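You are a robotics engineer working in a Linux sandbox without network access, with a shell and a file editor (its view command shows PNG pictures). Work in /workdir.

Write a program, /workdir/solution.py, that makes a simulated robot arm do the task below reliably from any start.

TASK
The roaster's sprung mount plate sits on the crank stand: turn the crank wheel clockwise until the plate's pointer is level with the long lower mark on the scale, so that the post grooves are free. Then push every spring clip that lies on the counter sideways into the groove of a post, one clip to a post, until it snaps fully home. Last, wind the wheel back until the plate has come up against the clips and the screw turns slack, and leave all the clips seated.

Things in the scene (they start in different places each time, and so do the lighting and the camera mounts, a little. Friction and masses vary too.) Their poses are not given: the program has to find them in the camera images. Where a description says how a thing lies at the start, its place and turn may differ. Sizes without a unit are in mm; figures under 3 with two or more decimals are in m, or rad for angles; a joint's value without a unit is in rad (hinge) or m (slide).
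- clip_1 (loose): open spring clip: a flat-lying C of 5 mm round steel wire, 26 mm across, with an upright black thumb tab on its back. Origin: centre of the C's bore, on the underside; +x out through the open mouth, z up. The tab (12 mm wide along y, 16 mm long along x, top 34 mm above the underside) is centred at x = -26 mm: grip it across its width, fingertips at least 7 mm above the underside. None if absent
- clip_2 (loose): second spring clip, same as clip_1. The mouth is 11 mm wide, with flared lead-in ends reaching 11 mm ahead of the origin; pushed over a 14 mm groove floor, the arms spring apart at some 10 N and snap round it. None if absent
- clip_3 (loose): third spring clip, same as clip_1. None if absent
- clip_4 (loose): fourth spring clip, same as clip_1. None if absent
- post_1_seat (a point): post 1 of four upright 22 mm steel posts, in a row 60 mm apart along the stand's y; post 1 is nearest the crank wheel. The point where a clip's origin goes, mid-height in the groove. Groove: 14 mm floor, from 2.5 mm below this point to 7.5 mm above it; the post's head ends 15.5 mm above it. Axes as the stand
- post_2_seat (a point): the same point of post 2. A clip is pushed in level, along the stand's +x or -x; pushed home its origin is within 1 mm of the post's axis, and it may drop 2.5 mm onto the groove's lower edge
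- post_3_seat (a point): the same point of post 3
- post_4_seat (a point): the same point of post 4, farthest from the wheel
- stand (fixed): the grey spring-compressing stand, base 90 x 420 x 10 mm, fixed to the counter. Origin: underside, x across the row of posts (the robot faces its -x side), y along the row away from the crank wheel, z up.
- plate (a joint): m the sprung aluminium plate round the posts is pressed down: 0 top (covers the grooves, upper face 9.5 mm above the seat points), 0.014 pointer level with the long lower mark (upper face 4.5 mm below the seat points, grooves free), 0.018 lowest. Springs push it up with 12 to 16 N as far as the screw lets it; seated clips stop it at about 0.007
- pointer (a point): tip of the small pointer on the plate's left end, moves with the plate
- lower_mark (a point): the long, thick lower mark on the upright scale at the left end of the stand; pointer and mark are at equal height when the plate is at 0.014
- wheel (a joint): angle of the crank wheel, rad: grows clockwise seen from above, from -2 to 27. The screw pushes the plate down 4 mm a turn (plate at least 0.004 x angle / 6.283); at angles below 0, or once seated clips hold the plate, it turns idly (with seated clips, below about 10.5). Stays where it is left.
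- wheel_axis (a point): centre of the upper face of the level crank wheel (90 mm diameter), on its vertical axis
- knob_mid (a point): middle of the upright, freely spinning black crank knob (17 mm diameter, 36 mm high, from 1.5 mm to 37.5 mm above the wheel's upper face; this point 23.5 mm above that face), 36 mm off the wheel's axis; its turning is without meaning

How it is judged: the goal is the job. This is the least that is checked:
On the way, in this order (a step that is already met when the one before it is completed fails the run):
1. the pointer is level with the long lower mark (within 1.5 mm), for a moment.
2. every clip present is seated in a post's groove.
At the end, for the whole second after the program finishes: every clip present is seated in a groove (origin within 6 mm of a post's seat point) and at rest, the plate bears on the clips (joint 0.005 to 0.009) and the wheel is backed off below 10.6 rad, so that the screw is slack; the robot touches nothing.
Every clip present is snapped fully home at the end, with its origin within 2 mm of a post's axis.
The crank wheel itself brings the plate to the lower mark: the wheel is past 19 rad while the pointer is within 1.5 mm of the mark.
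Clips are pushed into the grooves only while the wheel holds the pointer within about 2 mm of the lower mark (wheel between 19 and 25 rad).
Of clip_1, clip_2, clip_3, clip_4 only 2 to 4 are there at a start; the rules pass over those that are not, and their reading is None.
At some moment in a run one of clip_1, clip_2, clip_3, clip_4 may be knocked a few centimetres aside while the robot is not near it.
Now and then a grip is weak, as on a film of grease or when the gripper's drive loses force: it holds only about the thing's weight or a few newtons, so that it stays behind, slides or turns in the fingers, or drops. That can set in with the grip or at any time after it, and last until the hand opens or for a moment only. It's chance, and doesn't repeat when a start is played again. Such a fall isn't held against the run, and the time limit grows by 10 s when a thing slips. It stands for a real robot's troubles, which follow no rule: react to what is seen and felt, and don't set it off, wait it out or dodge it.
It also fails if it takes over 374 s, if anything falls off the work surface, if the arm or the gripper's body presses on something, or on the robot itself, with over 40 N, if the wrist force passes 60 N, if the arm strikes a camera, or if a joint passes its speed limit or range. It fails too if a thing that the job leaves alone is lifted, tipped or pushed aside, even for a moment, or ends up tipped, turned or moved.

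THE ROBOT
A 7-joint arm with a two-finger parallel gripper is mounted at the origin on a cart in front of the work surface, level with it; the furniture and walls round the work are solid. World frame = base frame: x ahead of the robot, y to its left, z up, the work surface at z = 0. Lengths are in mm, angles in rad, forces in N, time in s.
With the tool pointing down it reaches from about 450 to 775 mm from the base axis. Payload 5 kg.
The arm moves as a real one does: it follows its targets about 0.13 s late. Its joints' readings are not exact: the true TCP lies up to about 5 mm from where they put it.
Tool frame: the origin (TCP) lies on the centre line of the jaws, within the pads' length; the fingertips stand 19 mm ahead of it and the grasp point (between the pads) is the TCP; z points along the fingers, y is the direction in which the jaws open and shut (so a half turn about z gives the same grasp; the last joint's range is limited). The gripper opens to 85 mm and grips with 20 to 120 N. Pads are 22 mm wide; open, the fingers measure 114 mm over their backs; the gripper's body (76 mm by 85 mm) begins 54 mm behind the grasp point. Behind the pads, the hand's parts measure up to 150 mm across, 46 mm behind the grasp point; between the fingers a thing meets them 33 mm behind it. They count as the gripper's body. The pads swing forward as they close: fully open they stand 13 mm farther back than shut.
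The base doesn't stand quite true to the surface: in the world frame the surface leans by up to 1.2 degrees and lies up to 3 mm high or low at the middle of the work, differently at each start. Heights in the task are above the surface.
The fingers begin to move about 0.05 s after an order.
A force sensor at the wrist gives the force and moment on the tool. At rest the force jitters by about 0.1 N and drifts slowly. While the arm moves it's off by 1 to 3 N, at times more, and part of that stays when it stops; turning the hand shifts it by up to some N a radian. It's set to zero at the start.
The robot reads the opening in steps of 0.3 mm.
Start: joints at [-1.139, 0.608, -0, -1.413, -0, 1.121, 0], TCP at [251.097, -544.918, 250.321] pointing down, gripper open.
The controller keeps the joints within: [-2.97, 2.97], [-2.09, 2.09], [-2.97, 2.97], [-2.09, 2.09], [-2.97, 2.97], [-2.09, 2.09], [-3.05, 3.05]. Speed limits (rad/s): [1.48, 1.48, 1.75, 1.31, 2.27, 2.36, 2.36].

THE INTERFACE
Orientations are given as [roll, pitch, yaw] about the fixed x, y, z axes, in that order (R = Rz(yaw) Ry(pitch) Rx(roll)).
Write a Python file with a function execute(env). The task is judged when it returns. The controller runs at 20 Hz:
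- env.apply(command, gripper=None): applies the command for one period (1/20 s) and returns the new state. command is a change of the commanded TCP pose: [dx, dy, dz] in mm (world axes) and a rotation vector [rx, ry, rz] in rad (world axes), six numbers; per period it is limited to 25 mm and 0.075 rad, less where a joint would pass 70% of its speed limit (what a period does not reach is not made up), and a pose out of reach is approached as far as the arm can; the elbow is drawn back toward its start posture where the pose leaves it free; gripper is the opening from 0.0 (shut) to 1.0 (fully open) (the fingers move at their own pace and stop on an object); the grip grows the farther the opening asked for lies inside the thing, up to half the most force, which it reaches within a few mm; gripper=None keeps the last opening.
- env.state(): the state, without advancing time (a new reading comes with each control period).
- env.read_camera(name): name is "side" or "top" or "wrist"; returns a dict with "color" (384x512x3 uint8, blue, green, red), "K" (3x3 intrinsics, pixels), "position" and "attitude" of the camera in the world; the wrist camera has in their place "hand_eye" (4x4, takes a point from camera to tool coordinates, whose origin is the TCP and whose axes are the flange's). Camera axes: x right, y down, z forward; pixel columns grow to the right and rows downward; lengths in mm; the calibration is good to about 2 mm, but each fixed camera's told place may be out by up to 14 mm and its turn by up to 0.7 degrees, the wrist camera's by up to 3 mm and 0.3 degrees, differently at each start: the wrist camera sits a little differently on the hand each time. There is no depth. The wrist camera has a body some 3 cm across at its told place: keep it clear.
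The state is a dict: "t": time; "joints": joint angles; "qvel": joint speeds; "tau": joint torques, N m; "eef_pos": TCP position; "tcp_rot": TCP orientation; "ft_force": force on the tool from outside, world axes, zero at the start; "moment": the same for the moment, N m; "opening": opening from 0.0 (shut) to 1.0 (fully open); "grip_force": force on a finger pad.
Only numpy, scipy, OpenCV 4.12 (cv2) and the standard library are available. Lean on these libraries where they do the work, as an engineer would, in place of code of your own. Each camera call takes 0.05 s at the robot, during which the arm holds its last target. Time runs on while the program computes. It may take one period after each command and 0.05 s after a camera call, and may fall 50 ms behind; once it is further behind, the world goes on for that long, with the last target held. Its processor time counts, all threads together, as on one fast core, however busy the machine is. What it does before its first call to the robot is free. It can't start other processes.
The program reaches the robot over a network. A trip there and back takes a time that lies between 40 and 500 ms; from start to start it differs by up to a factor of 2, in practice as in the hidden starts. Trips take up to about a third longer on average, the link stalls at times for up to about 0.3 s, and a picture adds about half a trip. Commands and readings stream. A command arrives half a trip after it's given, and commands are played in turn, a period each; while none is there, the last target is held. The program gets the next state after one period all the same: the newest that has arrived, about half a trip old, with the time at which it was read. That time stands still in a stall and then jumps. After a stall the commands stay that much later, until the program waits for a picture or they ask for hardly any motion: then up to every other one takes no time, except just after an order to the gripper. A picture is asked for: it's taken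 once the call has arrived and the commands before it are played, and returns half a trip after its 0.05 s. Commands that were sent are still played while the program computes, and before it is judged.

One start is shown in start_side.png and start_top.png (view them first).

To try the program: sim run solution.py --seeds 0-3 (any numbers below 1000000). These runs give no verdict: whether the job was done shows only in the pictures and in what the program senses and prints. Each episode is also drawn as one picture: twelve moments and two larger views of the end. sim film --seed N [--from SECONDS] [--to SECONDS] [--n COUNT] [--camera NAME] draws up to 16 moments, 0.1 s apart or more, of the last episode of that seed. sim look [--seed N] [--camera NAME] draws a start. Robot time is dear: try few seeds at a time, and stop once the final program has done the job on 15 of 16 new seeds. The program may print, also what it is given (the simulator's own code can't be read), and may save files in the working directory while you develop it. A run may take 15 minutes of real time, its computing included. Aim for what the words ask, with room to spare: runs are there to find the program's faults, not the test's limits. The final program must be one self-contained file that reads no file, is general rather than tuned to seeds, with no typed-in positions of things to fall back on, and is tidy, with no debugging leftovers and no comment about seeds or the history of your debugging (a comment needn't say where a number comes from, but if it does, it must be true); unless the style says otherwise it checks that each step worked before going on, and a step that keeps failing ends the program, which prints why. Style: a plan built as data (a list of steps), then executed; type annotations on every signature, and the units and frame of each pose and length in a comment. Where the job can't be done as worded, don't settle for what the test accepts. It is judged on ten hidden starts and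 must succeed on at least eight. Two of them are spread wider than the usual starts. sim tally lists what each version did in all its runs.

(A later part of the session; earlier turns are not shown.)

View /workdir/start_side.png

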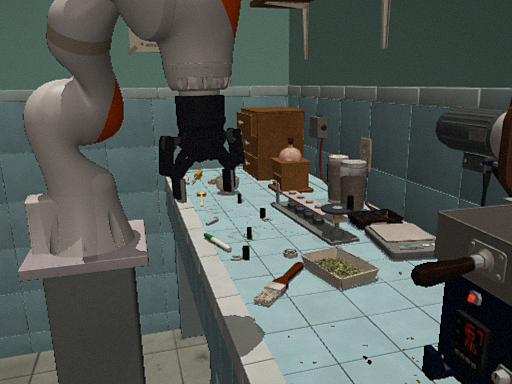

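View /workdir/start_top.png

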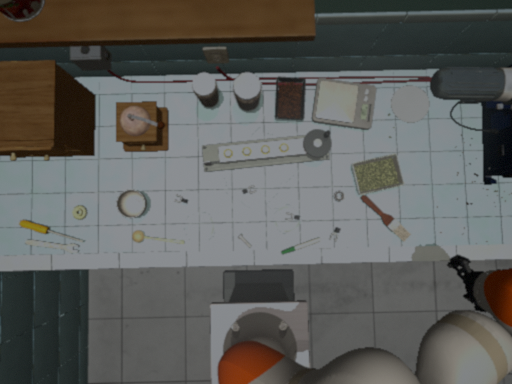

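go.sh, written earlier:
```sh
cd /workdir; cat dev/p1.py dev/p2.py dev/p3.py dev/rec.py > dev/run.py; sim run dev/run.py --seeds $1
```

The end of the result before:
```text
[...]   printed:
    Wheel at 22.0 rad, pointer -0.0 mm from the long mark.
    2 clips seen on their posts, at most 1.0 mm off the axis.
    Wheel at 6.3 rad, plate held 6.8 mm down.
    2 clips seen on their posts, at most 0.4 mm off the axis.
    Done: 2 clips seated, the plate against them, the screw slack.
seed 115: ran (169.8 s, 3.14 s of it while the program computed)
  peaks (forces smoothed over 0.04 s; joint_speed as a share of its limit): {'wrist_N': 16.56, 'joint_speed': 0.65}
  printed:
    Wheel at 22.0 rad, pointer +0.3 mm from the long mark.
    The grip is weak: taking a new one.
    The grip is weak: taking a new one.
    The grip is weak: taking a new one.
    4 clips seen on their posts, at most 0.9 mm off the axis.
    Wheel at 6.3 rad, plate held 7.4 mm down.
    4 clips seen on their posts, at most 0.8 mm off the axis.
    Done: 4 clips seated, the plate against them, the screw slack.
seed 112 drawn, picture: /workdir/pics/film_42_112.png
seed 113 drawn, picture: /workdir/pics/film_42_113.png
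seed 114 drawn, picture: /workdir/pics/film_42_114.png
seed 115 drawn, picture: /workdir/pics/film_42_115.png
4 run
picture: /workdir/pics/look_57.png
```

```bash
cd /workdir; cat > dev/ends.py <<'E'
import sys,glob,subprocess,cv2,numpy as np
rows=[]
for s in sys.argv[1:]:
    f=max(glob.glob(f'/workdir/pics/film_*_{s}.png'),key=lambda p:int(p.split('_')[1]))
    end=cv2.imread(f)[675:]
    p=subprocess.run(['sim','look','--seed',s,'--camera','top'],capture_output=True,text=True).stdout.split()[-1]
    st=cv2.resize(cv2.imread(p),(600,450),interpolation=cv2.INTER_CUBIC)
    r=np.hstack([st,end[:,600:],end[:,:600]])[20:350].copy(); cv2.putText(r,s,(5,25),0,.9,(0,0,255),2); rows.append(r)
cv2.imwrite(f'/workdir/dev/ends_{sys.argv[1]}.png',np.vstack(rows))
E
python3 dev/ends.py 108 109 110 111; python3 dev/ends.py 112 113 114 115
```

View /workdir/dev/ends_108.png

View /workdir/dev/ends_112.png

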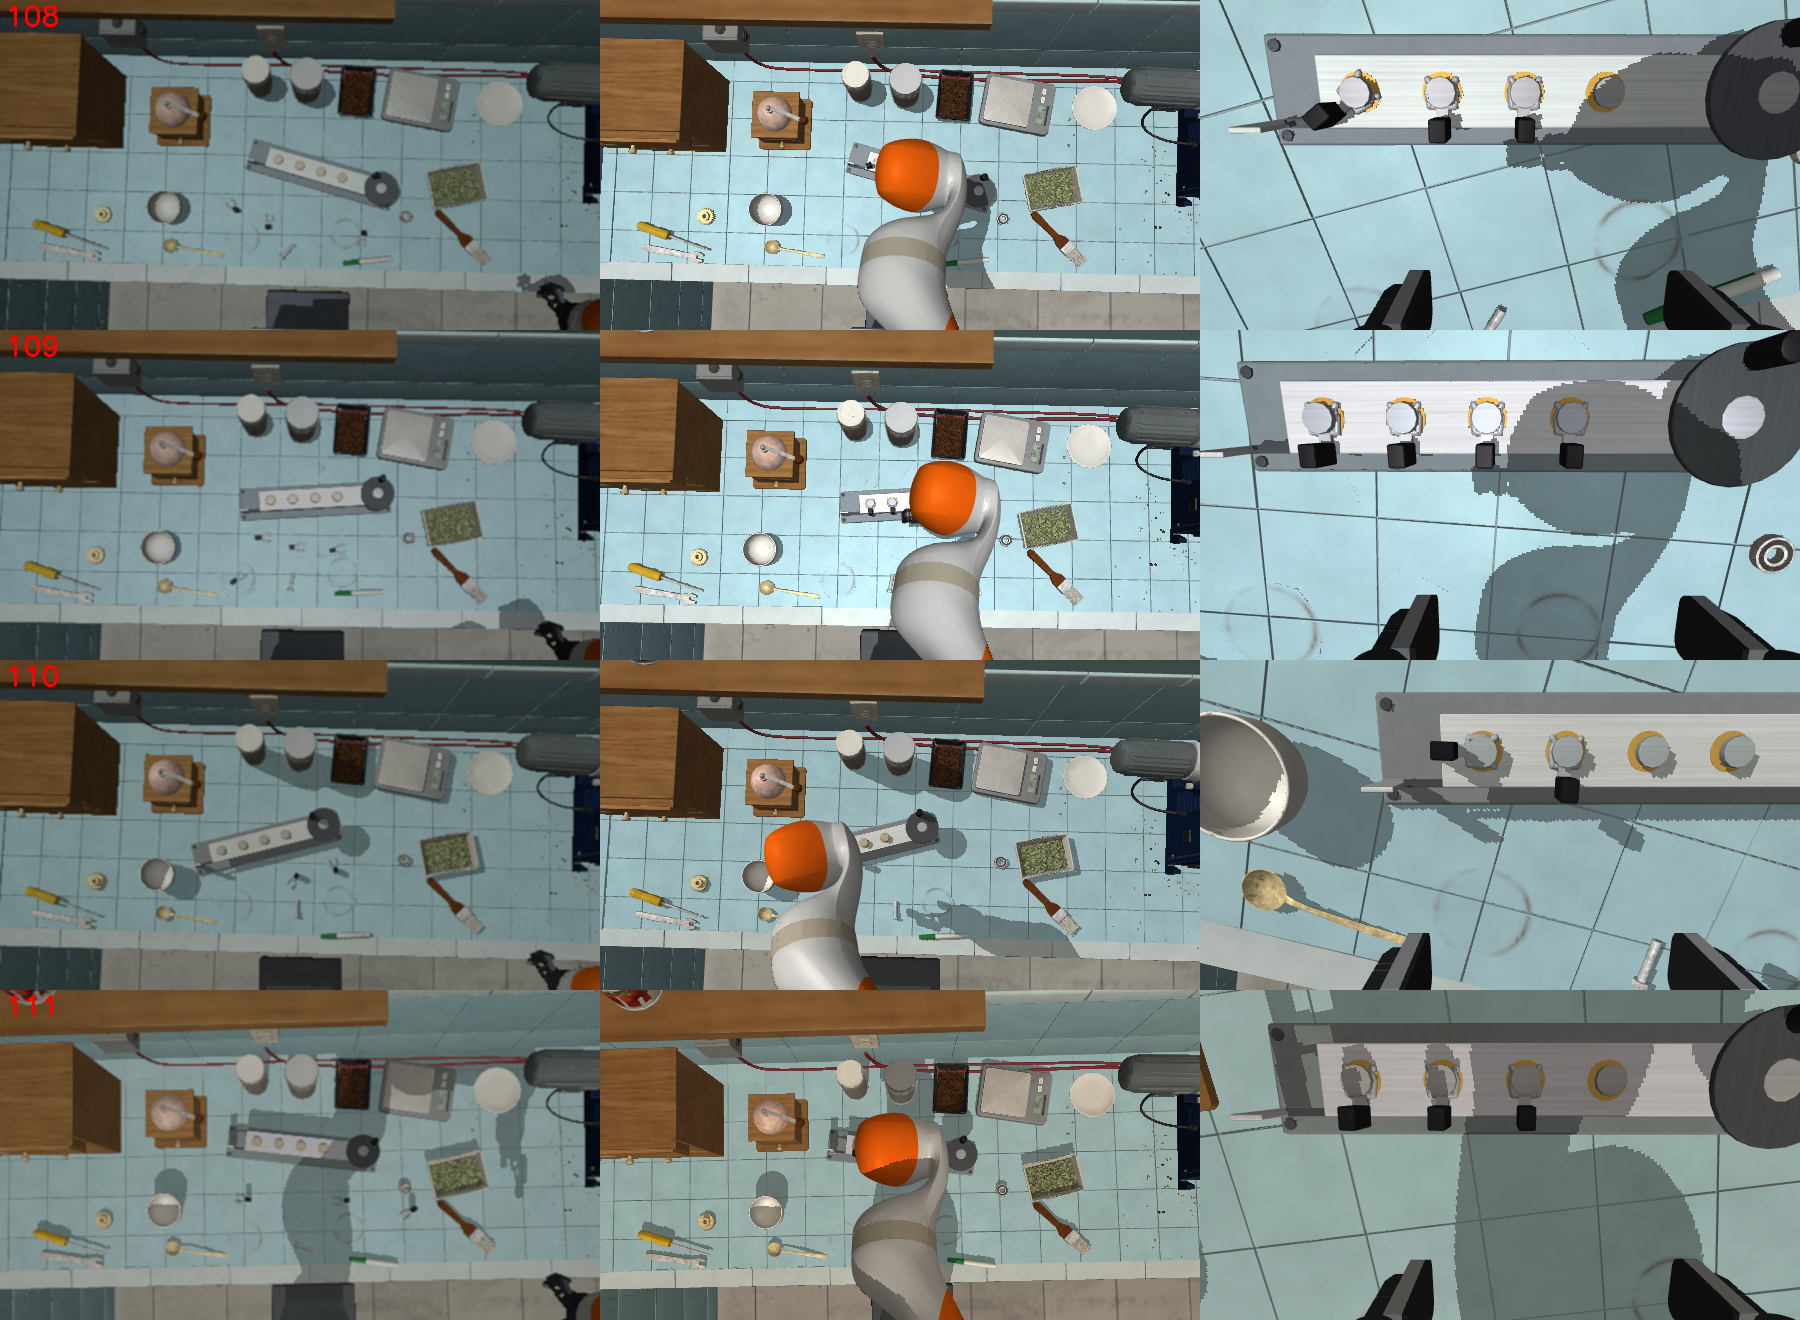

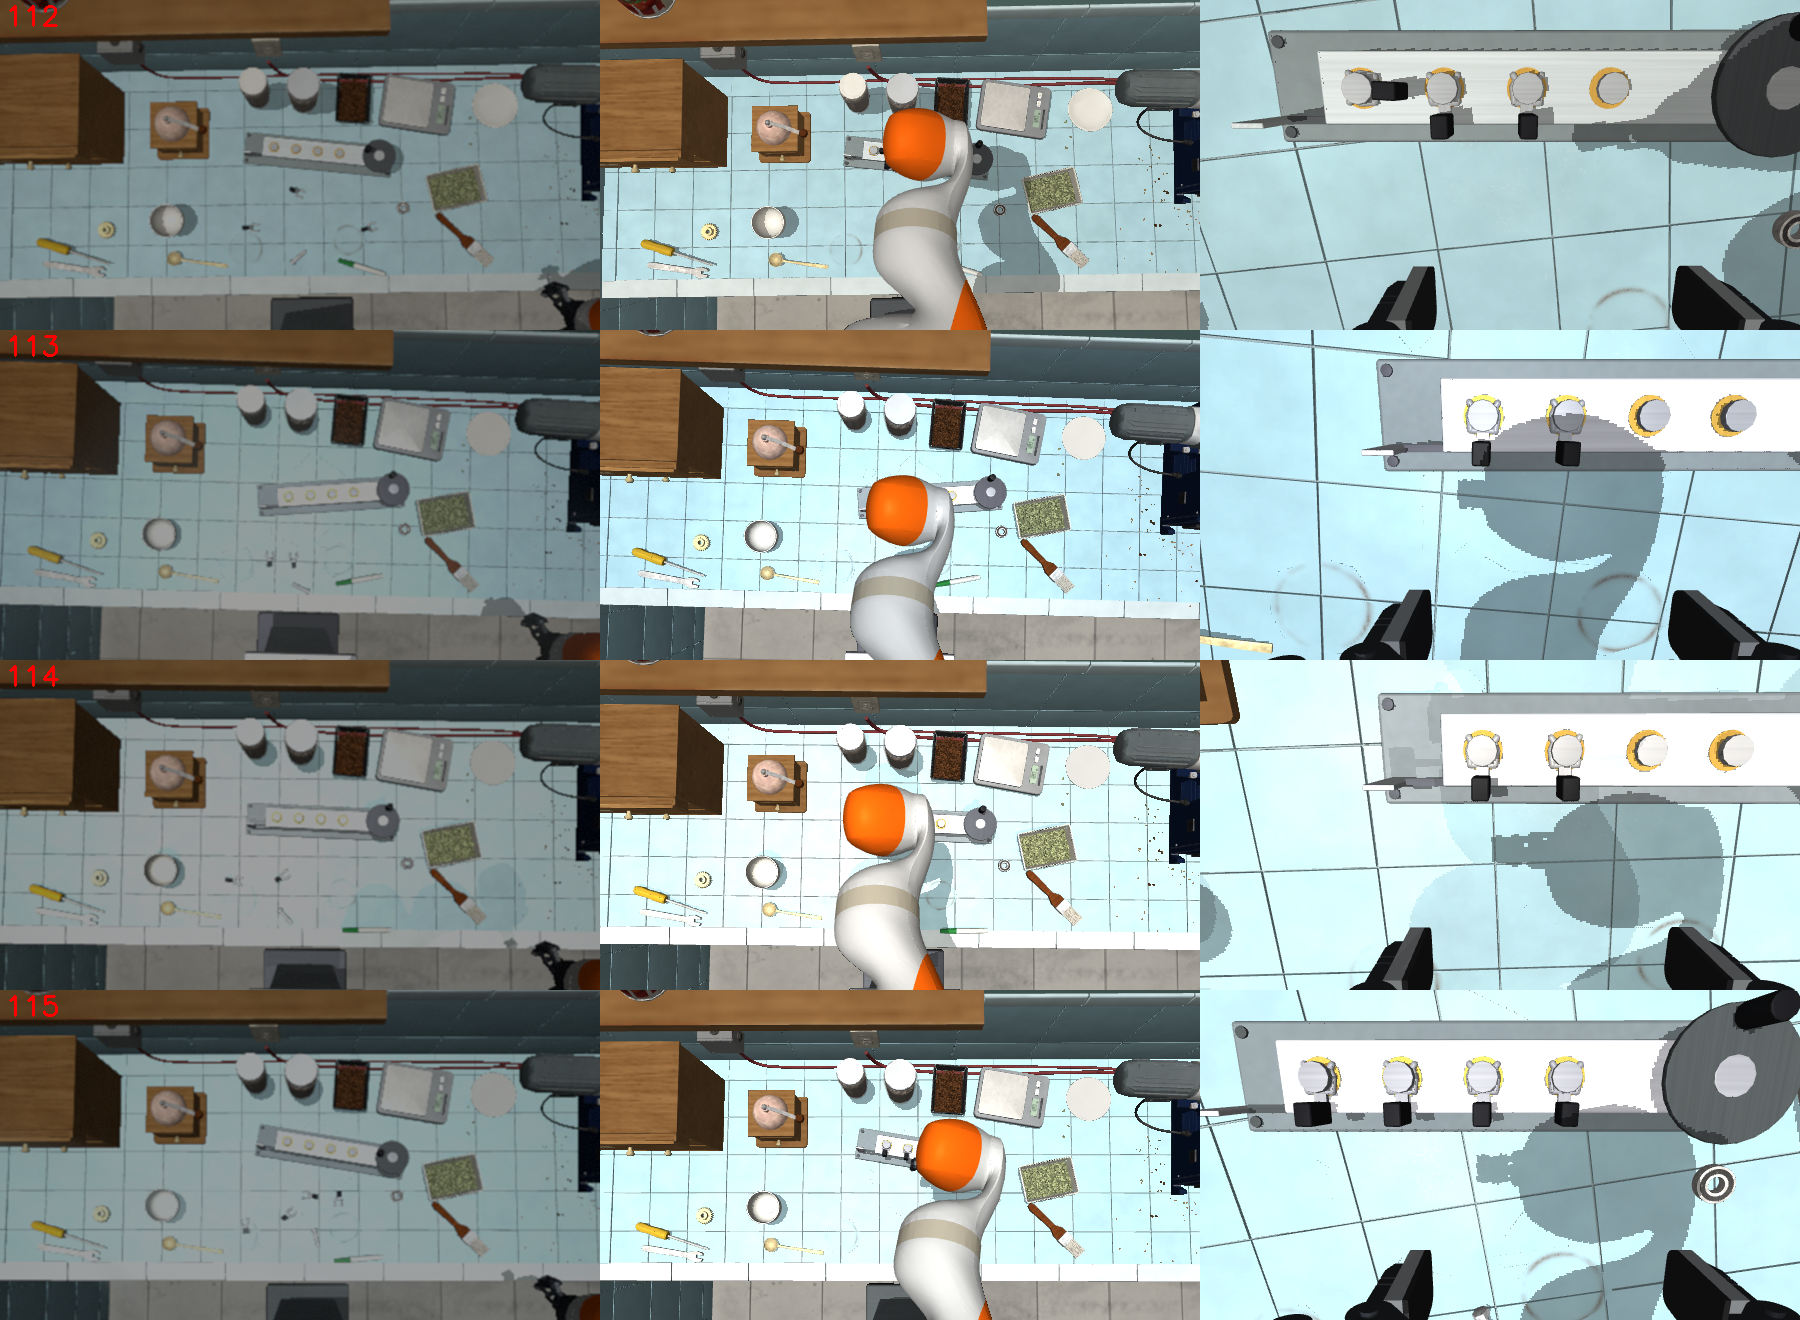

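```bash
cd /workdir; sim film --seed 110 --from 55 --to 95 --n 16 --camera wrist; sim film --seed 112 --from 75 --to 130 --n 16 --camera wrist
```

```text
picture: /workdir/pics/part_6_110.png
picture: /workdir/pics/part_7_112.png
```

View /workdir/pics/part_6_110.png

View /workdir/pics/part_7_112.png

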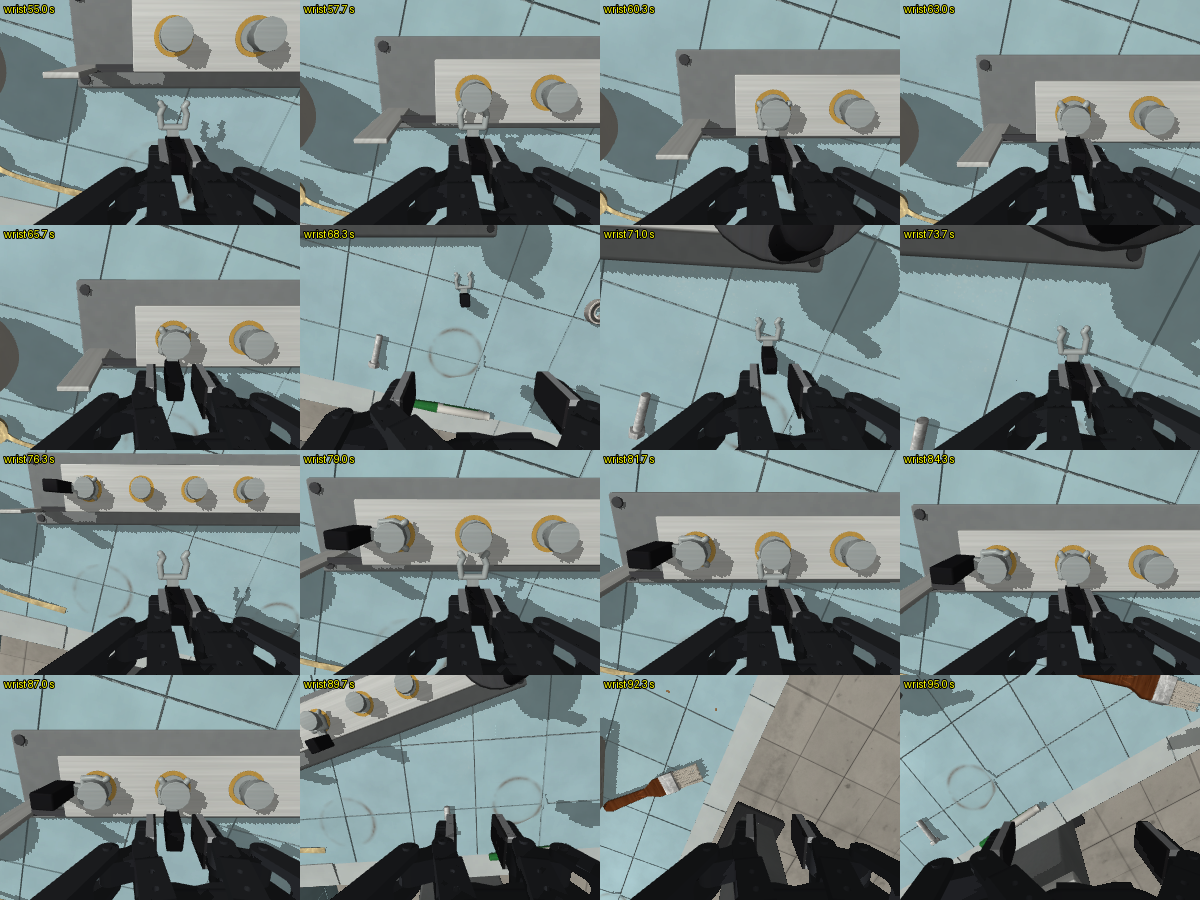

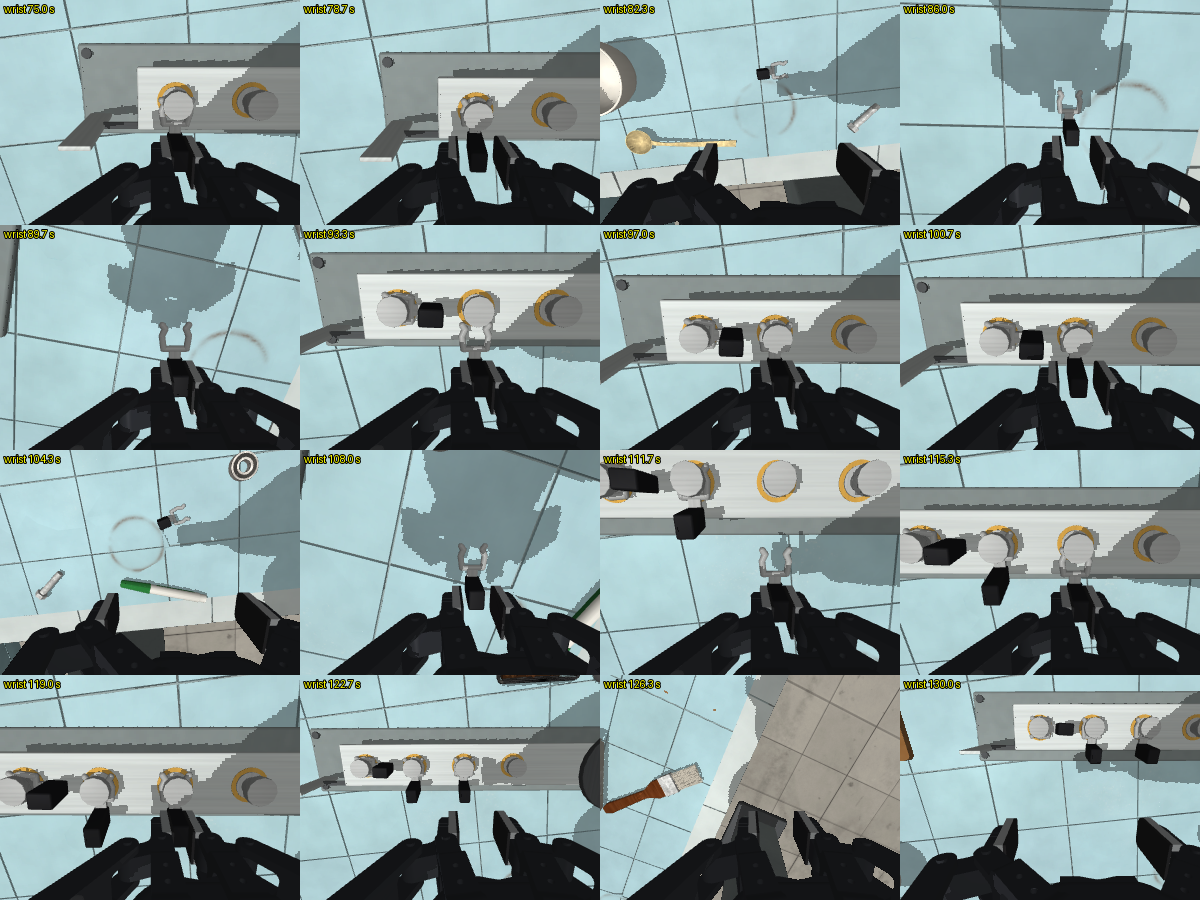

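```bash
cd /workdir; sim film --seed 112 --from 79 --to 81.4 --n 12 --camera wrist; sim film --seed 110 --from 65.6 --to 68 --n 12 --camera wrist; python3 -c "
import cv2,numpy as np
cv2.imwrite('m.png',np.vstack([cv2.imread('pics/part_8_112.png'),cv2.imread('pics/part_9_110.png')]))"
```

View /workdir/m.png

```text
picture: /workdir/pics/part_8_112.png
picture: /workdir/pics/part_9_110.png
```

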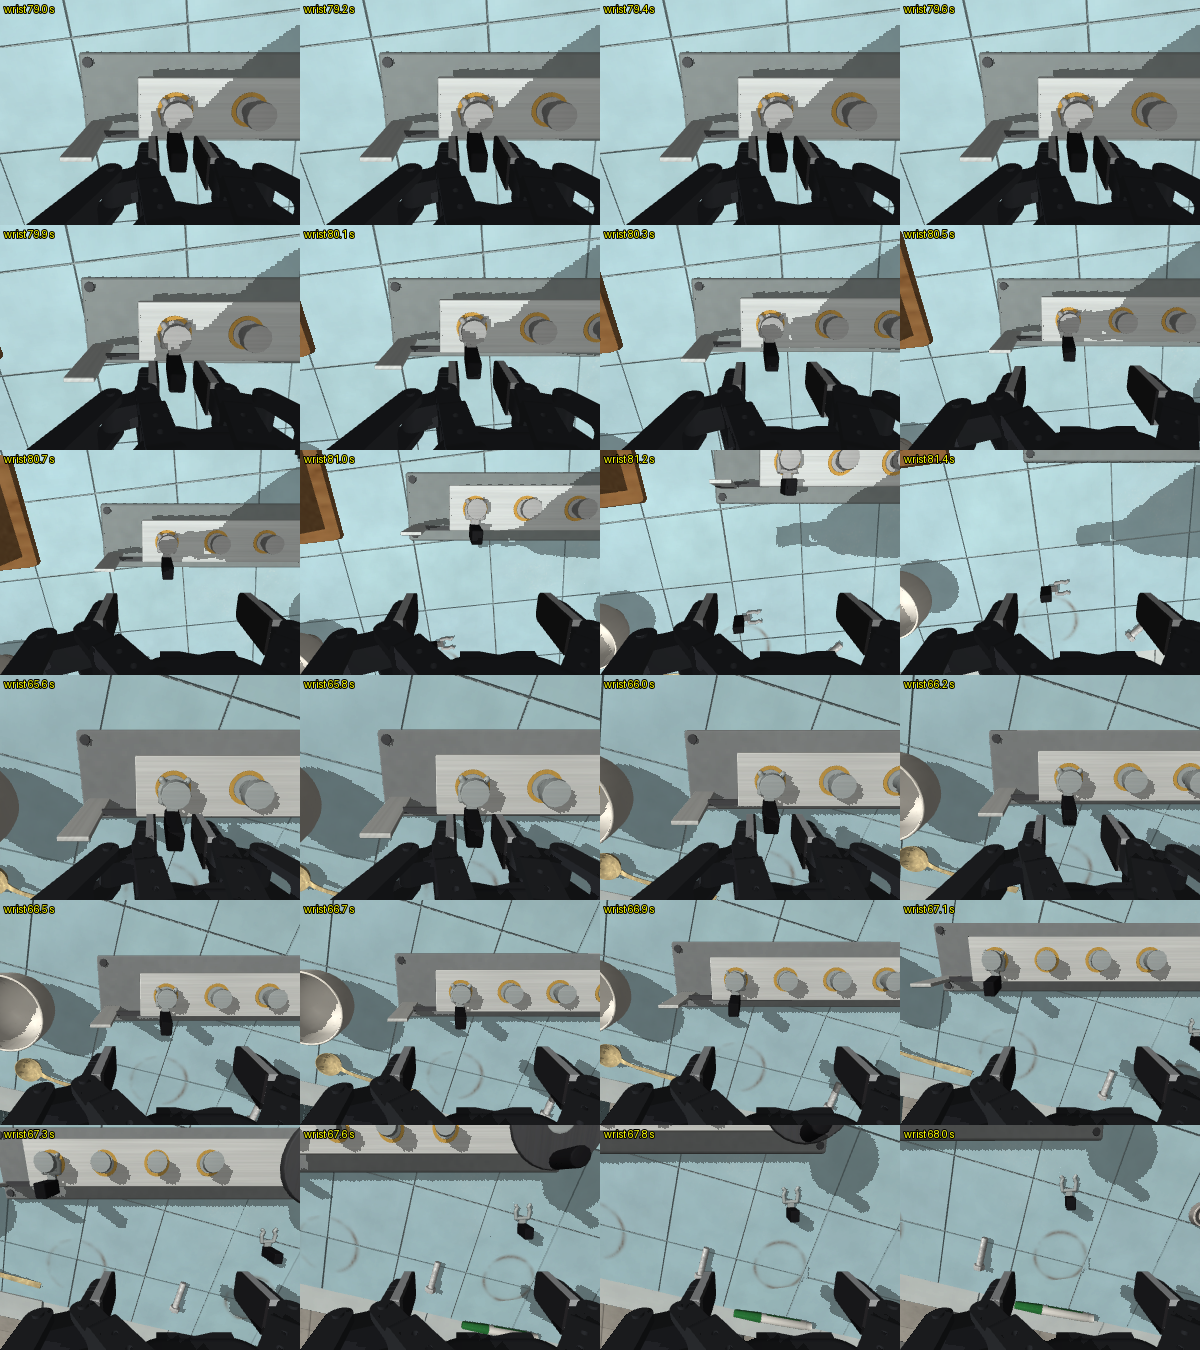

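```bash
cd /workdir; sim run solution.py --seeds 116-119; python3 dev/ends.py 116 117 118 119
```

View /workdir/dev/ends_116.png

```text
seed 116: stopped at 13.62 s: the force at the wrist passed 60 N (13.62 s, 0.67 s of it while the program computed)
  peaks (forces smoothed over 0.04 s; joint_speed as a share of its limit): {'wrist_N': 60.09, 'joint_speed': 0.69}
  printed:
    The knob slipped or jammed: taking a new grip.
seed 117: stopped at 15.46 s: the force at the wrist passed 60 N (15.46 s, 0.68 s of it while the program computed)
  peaks (forces smoothed over 0.04 s; joint_speed as a share of its limit): {'wrist_N': 61.44, 'joint_speed': 0.69}
seed 118: ran (143.33 s, 2.29 s of it while the program computed)
  peaks (forces smoothed over 0.04 s; joint_speed as a share of its limit): {'wrist_N': 19.42, 'joint_speed': 0.49}
  printed:
    Wheel at 22.0 rad, pointer +0.4 mm from the long mark.
    The grip is weak: taking a new one.
    put a clip on post 3, try 1 of 5: the clip has shifted in the jaws
    The grip is weak: taking a new one.
    2 clips seen on their posts, at most 0.6 mm off the axis.
    Wheel at 6.3 rad, plate held 7.3 mm down.
    2 clips seen on their posts, at most 0.9 mm off the axis.
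    Done: 2 clips seated, the plate against them, the screw slack.
seed 119: ran (168.2 s, 3.27 s of it while the program computed)
  peaks (forces smoothed over 0.04 s; joint_speed as a share of its limit): {'wrist_N': 18.87, 'joint_speed': 0.54}
  printed:
    Wheel at 22.0 rad, pointer +0.2 mm from the long mark.
    4 clips seen on their posts, at most 0.9 mm off the axis.
    Wheel at 6.3 rad, plate held 7.7 mm down.
    4 clips seen on their posts, at most 1.1 mm off the axis.
    Done: 4 clips seated, the plate against them, the screw slack.
seed 116 drawn, picture: /workdir/pics/film_46_116.png
seed 117 drawn, picture: /workdir/pics/film_46_117.png
seed 118 drawn, picture: /workdir/pics/film_46_118.png
seed 119 drawn, picture: /workdir/pics/film_46_119.png
4 run
```

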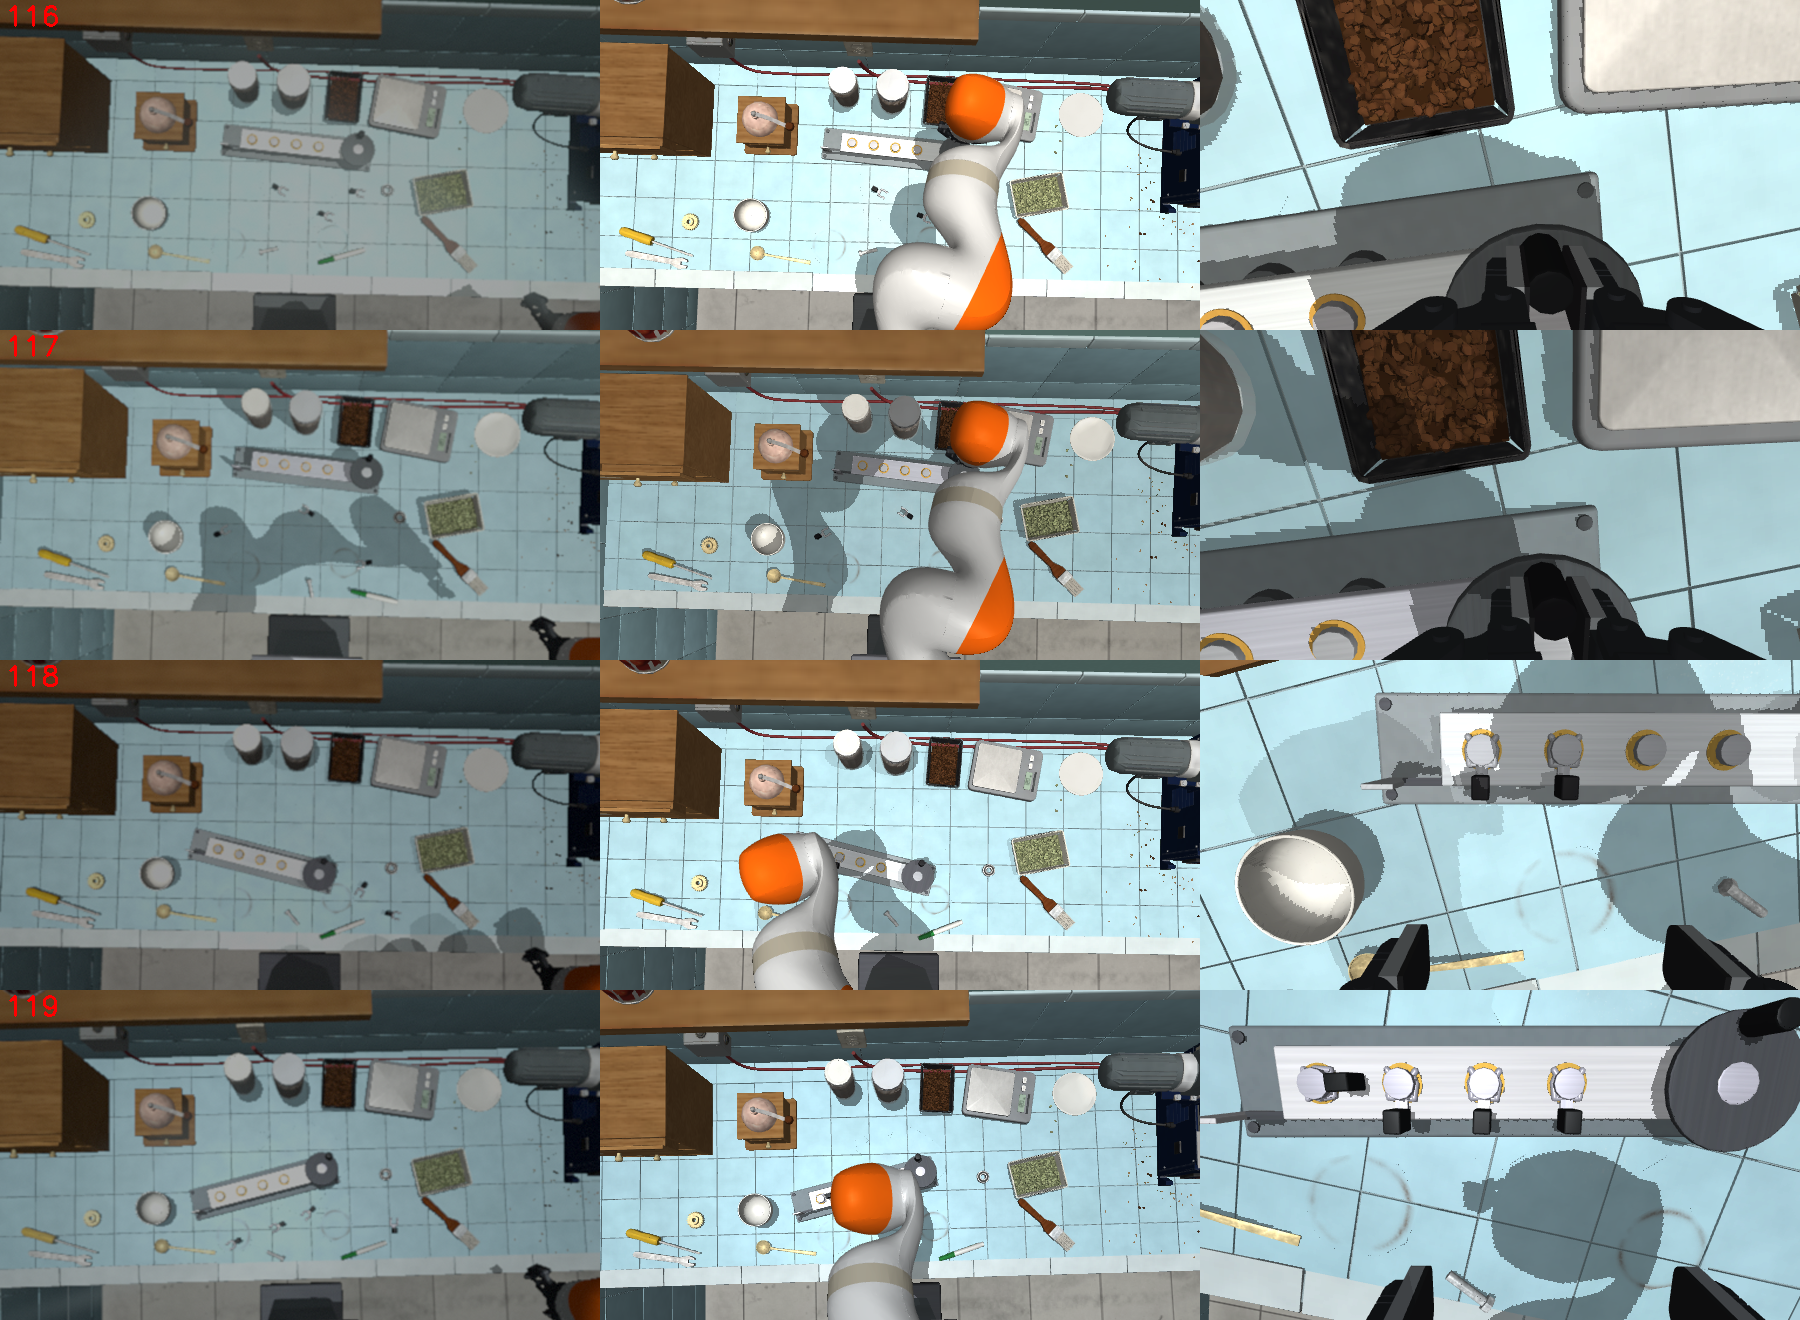

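```bash
cd /workdir; bash dev/go.sh 116-116; ls -t data | head -2; cat dev/plot.py
```

```text
seed 116: stopped at 13.62 s: the force at the wrist passed 60 N (13.62 s, 0.66 s of it while the program computed)
  peaks (forces smoothed over 0.04 s; joint_speed as a share of its limit): {'wrist_N': 60.07, 'joint_speed': 0.69}
  printed:
    [8.5 #3] pads [ 2.81 -0.38  1.4 ] 0.92
    [8.5 #3] stand [672.78 -48.01  57.22] -0.08 0.88
    [8.6 #3] spots [[ 491.28  -60.01   20.  ]
     [ 555.28 -146.01   20.  ]
     [ 563.28   67.99   20.  ]]
    [10.3 #4]   knob 0.99 0.23
    [10.3 #4] wheel [   0.28 -105.69   35.  ] 1.0 0.02 0.1
    The knob slipped or jammed: taking a new grip.
    /workdir/data/r_45290.pkl
seed 116 drawn, picture: /workdir/pics/film_47_116.png
1 run
r_45290.pkl
r_11063.pkl
import numpy as np,cv2
def plot(series,t,name='/workdir/p.png',W=1500,H=260):
    out=[]
    for lab,Ys in series:
        Ys=np.asarray(Ys,float).reshape(len(t),-1);im=np.full((H,W,3),255,'u1');lo,hi=Ys.min(),Ys.max()+1e-6
        X=(np.asarray(t)-min(t))/(max(t)-min(t))*(W-70)+60
        for g in np.linspace(lo,hi,5):
            y=int(H-15-(g-lo)/(hi-lo)*(H-35));cv2.line(im,(60,y),(W,y),(220,)*3);cv2.putText(im,'%.1f'%g,(0,y),0,.45,(0,0,0))
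        for g in np.linspace(min(t),max(t),11): cv2.putText(im,'%.1f'%g,(int((g-min(t))/(max(t)-min(t))*(W-90)+50),H-2),0,.4,(0,0,0))
        for y,c in zip(Ys.T,[(0,0,255),(0,160,0),(255,0,0),(0,0,0)]):
            cv2.polylines(im,[np.int32(np.c_[X,H-15-(y-lo)/(hi-lo)*(H-35)])],False,c)
        cv2.putText(im,lab,(70,14),0,.5,(0,0,0));out.append(im)
    cv2.imwrite(name,np.vstack(out))
```

```bash
cd /workdir; python3 - <<'E'
import pickle,numpy as np
np.set_printoptions(precision=2,suppress=True,linewidth=220)
sh,log=pickle.load(open('data/r_45290.pkl','rb'))
for s in sh: print(s['k'],s['state']['t'],np.array(s['state']['eef_pos']),np.array(s['state']['joints']), np.array(s['state']['qvel']))
for l in log[sh[4]['k']:]:
    p=np.array(l['eef_pos']);print('%.2f'%l['t'],p,'r%.1f'%np.hypot(*p[:2]),l['cmd'],np.array(l['tcp_rot']),np.array(l['ft_force']),'q4 %.3f'%l['joints'][3],'%.1f'%(85*l['opening']),l['g'])
E
```

```text
10 0.8 [ 251.09 -544.92  250.32] [-1.14  0.61 -0.   -1.41 -0.    1.12 -0.  ] [ 0. -0.  0.  0.  0. -0.  0.]
81 5.2083 [624.56  15.39 252.  ] [-0.1   0.67  0.2  -1.32 -0.13  1.17  0.19] [ 0.02 -0.   -0.03  0.    0.01 -0.   -0.01]
102 7.0083 [642.34 104.91 167.01] [ 0.09  0.82  0.13 -1.28 -0.11  1.05  0.31] [ 0.   -0.   -0.01 -0.    0.01  0.   -0.  ]
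124 8.5167 [631.35 -34.63 167.  ] [-0.1   0.78  0.08 -1.36 -0.06  1.01  0.07] [ 0.    0.   -0.01 -0.    0.01  0.   -0.  ]
150 10.3417 [ 619.2  -150.09  186.85] [-0.26  0.76  0.04 -1.33 -0.03  1.06 -0.13] [-0.    0.   -0.01  0.    0.   -0.    0.  ]
177 12.05 [ 696.22 -157.06  125.12] [-0.22  1.01  0.01 -1.02 -0.    1.11  0.  ] [ 0. -0.  0.  0.  0. -0. -0.]
190 13.125 [ 696.29 -156.99  125.3 ] [-0.22  1.01  0.   -1.02 -0.    1.11  0.  ] [-0. -0. -0. -0.  0.  0.  0.]
10.38 [ 619.2  -150.08  186.85] r637.1 [ 619.2  -150.09  186.86] [ 3.14  0.   -0.08] [-0.17  0.81  0.56] q4 -1.327 85.1 0.5294117647058824
10.43 [ 619.2  -150.09  186.86] r637.1 [ 624.98 -150.61  185.07] [ 3.14 -0.   -0.08] [-0.11  0.83  0.37] q4 -1.327 85.1 None
10.49 [ 619.19 -150.1   186.85] r637.1 [ 636.55 -151.64  181.5 ] [ 3.14  0.   -0.08] [-0.19  0.7   0.57] q4 -1.327 85.1 None
10.54 [ 619.19 -150.09  186.85] r637.1 [ 648.11 -152.68  177.93] [ 3.14  0.   -0.08] [-0.25  0.72  0.46] q4 -1.327 85.1 None
10.57 [ 619.2  -150.09  186.85] r637.1 [ 659.67 -153.72  174.36] [ 3.14  0.   -0.08] [-0.25  0.88  0.4 ] q4 -1.327 85.1 None
10.62 [ 619.2  -150.09  186.87] r637.1 [ 671.24 -154.76  170.79] [ 3.14 -0.   -0.08] [-0.38  0.73  0.51] q4 -1.327 85.1 None
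10.69 [ 619.25 -150.08  186.84] r637.2 [ 682.8  -155.8   167.22] [-3.14  0.   -0.08] [-1.58  1.04  0.83] q4 -1.327 80.4 None
10.73 [ 620.27 -150.22  186.58] r638.2 [ 694.37 -156.84  163.65] [-3.14  0.   -0.08] [-2.34  0.81  1.26] q4 -1.323 75.1 None
10.78 [ 624.43 -150.67  185.39] r642.3 [ 700.15 -157.36  161.86] [-3.14  0.   -0.09] [-2.3   0.3   1.78] q4 -1.307 68.3 None
10.83 [ 632.1  -151.43  183.25] r650.0 [ 700.15 -157.36  160.05] [-3.14 -0.   -0.11] [-1.59  0.77  0.77] q4 -1.279 61.2 None
10.88 [ 641.75 -152.32  180.34] r659.6 [ 700.15 -157.36  156.44] [-3.14 -0.   -0.12] [-0.38  0.56  1.33] q4 -1.241 53.8 None
10.94 [ 653.96 -153.41  176.55] r671.7 [ 700.15 -157.36  151.91] [-3.14 -0.   -0.14] [ 0.6   1.45 -0.1 ] q4 -1.192 45.8 None
10.99 [ 664.54 -154.37  173.25] r682.2 [ 700.15 -157.36  147.39] [-3.14 -0.   -0.16] [-0.03 -0.09  1.38] q4 -1.148 44.9 None
11.03 [ 673.22 -155.14  170.53] r690.9 [ 700.15 -157.36  142.87] [-3.14 -0.   -0.18] [0.72 0.39 0.37] q4 -1.111 44.9 None
11.08 [ 682.64 -155.95  167.52] r700.2 [ 700.15 -157.36  138.34] [-3.14 -0.   -0.2 ] [3.36 0.42 0.91] q4 -1.069 44.9 None
11.14 [ 690.15 -156.52  164.51] r707.7 [ 700.15 -157.36  133.82] [-3.14 -0.   -0.21] [2.7  0.33 0.15] q4 -1.035 44.9 None
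11.19 [ 693.41 -156.76  162.03] r710.9 [ 700.15 -157.36  129.29] [-3.14 -0.   -0.21] [1.81 0.52 0.51] q4 -1.021 44.9 None
11.24 [ 694.97 -156.9   158.82] r712.5 [ 700.15 -157.36  125.68] [-3.14 -0.   -0.22] [0.82 0.85 0.54] q4 -1.015 44.9 None
11.28 [ 695.58 -156.96  155.66] r713.1 [ 700.15 -157.36  123.87] [-3.14 -0.   -0.22] [0.75 0.17 0.84] q4 -1.013 44.9 None
11.33 [ 695.95 -157.    151.54] r713.4 [ 700.15 -157.36  123.87] [-3.14 -0.   -0.22] [ 0.55  0.68 -0.08] q4 -1.013 44.9 None
11.38 [ 696.12 -157.03  147.21] r713.6 [ 700.15 -157.36  123.87] [-3.14 -0.   -0.22] [ 0.67 -0.15 -0.31] q4 -1.015 44.9 None
11.43 [ 696.17 -157.04  142.98] r713.7 [ 700.15 -157.36  123.87] [-3.14  0.   -0.22] [ 0.75 -0.46  0.58] q4 -1.016 44.9 None
11.46 [ 696.21 -157.04  140.89] r713.7 [ 700.15 -157.36  123.87] [-3.14 -0.   -0.22] [-0.14  0.02  0.42] q4 -1.017 44.9 None
11.50 [ 696.24 -157.05  137.34] r713.7 [ 700.15 -157.36  123.87] [-3.14 -0.   -0.22] [0.02 0.35 0.1 ] q4 -1.018 44.9 None
11.57 [ 696.21 -157.04  131.86] r713.7 [ 700.15 -157.36  123.87] [-3.14  0.   -0.22] [-0.03  0.36 -0.5 ] q4 -1.020 44.9 None
11.62 [ 696.15 -157.03  128.67] r713.6 [ 700.15 -157.36  123.87] [-3.14  0.   -0.22] [-0.4  -0.03 -0.86] q4 -1.022 44.9 None
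11.68 [ 696.12 -157.    126.37] r713.6 [ 700.15 -157.36  123.87] [-3.14  0.   -0.22] [-0.16  0.25 -0.77] q4 -1.022 44.9 None
12.09 [ 696.23 -157.05  125.13] r713.7 [ 700.15 -157.36  123.87] [ 3.14 -0.   -0.22] [0.11 0.49 0.41] q4 -1.023 44.9 0.1588235294117647
12.13 [ 696.23 -157.04  125.13] r713.7 [ 700.15 -157.36  123.87] [-3.14 -0.   -0.22] [0.22 0.5  0.25] q4 -1.023 44.9 None
12.21 [ 696.23 -157.04  125.12] r713.7 [ 700.15 -157.36  123.87] [-3.14  0.   -0.22] [0.25 0.41 0.18] q4 -1.023 44.9 None
12.26 [ 696.23 -157.04  125.12] r713.7 [ 700.15 -157.36  123.87] [-3.14  0.   -0.22] [0.23 0.29 0.18] q4 -1.023 44.9 None
12.32 [ 696.23 -157.04  125.12] r713.7 [ 700.15 -157.36  123.87] [-3.14  0.   -0.22] [0.19 0.47 0.25] q4 -1.023 44.9 None
12.36 [ 696.23 -157.03  125.12] r713.7 [ 700.15 -157.36  123.87] [-3.14 -0.   -0.22] [0.32 0.41 0.2 ] q4 -1.023 43.8 None
12.41 [ 696.23 -157.04  125.13] r713.7 [ 700.15 -157.36  123.87] [-3.14 -0.   -0.22] [ 0.19  0.47 -0.01] q4 -1.023 36.7 None
12.46 [ 696.23 -157.04  125.12] r713.7 [ 700.15 -157.36  123.87] [-3.14 -0.   -0.22] [0.24 0.47 0.22] q4 -1.023 29.3 None
12.51 [ 696.23 -157.04  125.12] r713.7 [ 700.15 -157.36  123.87] [-3.14  0.   -0.22] [0.15 0.28 0.27] q4 -1.023 21.9 None
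12.57 [ 696.3  -157.02  125.23] r713.8 [ 700.15 -157.36  123.87] [-3.14 -0.   -0.22] [-1.45  1.41  7.39] q4 -1.023 15.1 None
12.62 [ 696.29 -157.    125.3 ] r713.8 [ 700.15 -157.36  123.87] [-3.14 -0.   -0.22] [-0.88  1.17  4.19] q4 -1.023 15.1 None
12.63 [ 696.29 -156.99  125.3 ] r713.8 [ 700.15 -157.36  123.87] [-3.14 -0.   -0.22] [-0.74  1.01  4.12] q4 -1.023 15.1 None
12.65 [ 696.29 -157.01  125.3 ] r713.8 [ 700.15 -157.36  123.87] [-3.14 -0.   -0.22] [-0.86  0.99  4.18] q4 -1.023 15.1 None
13.18 [ 696.28 -157.    125.29] r713.8 [ 704.05 -157.74  122.61] [-3.14 -0.   -0.22] [-1.    0.98  4.25] q4 -1.023 15.1 None
13.19 [ 696.29 -157.    125.31] r713.8 [ 704.02 -157.9   122.62] [-3.14 -0.   -0.22] [-1.    1.03  4.37] q4 -1.023 15.1 None
13.24 [ 696.28 -157.    125.3 ] r713.8 [ 703.98 -158.14  122.63] [-3.14 -0.   -0.22] [-0.88  1.13  4.22] q4 -1.023 15.1 None
13.32 [ 696.29 -157.    125.3 ] r713.8 [ 703.93 -158.46  122.64] [-3.14 -0.   -0.22] [-1.1   1.18  4.18] q4 -1.023 15.1 None
13.38 [ 696.29 -157.    125.28] r713.8 [ 703.87 -158.86  122.65] [-3.14  0.   -0.22] [-2.54  1.51  4.52] q4 -1.022 15.1 None
13.43 [ 696.85 -157.04  125.05] r714.3 [ 703.78 -159.33  122.66] [-3.14  0.   -0.22] [-17.4    3.84  18.  ] q4 -1.018 15.1 None
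13.47 [ 697.23 -157.08  124.86] r714.7 [ 703.54 -159.86  122.71] [ 3.14  0.   -0.22] [-28.21   5.03  29.13] q4 -1.014 15.1 None
```

```bash
cd /workdir; cat > dev/t15.py <<'E'
import pickle,sys,numpy as np
sys.path.insert(0,'dev');from plot import plot
ser=[];import cv2
ims=[]
for f in sys.argv[1:]:
    sh,log=pickle.load(open(f'data/r_{f}.pkl','rb'))
    ks=[i for i,l in enumerate(log) if l['g'] is not None and abs(l['g']*85-13.5)<.01]
    for k in ks:
        e=next(i for i in range(k+1,len(log)) if log[i]['g'] is not None)
        L=log[k:e]; j=next(i for i in range(k+1,e) if np.abs(log[i]['cmd']-log[i-1]['cmd']).max()>1e-6)
        print(f,'jump',np.round(log[j]['cmd']-log[j-1]['cmd'],2))
        plot([(f,[l['ft_force'] for l in L])],[l['t'] for l in L],H=170); ims.append(cv2.imread('p.png'))
cv2.imwrite('p.png',np.vstack(ims))
E
python3 dev/t15.py 4812 24548 11063 53412
```

View /workdir/p.png

```text
4812 jump [ 0.02 -0.07  0.02]
4812 jump [-0.01 -0.07  0.01]
24548 jump [-0.08 -0.02  0.01]
24548 jump [-0.01 -0.04  0.01]
11063 jump [-0.08  0.04  0.02]
11063 jump [-0.01 -0.04  0.01]
53412 jump [ 0.03 -0.06  0.  ]
53412 jump [-0.01 -0.08  0.01]
```

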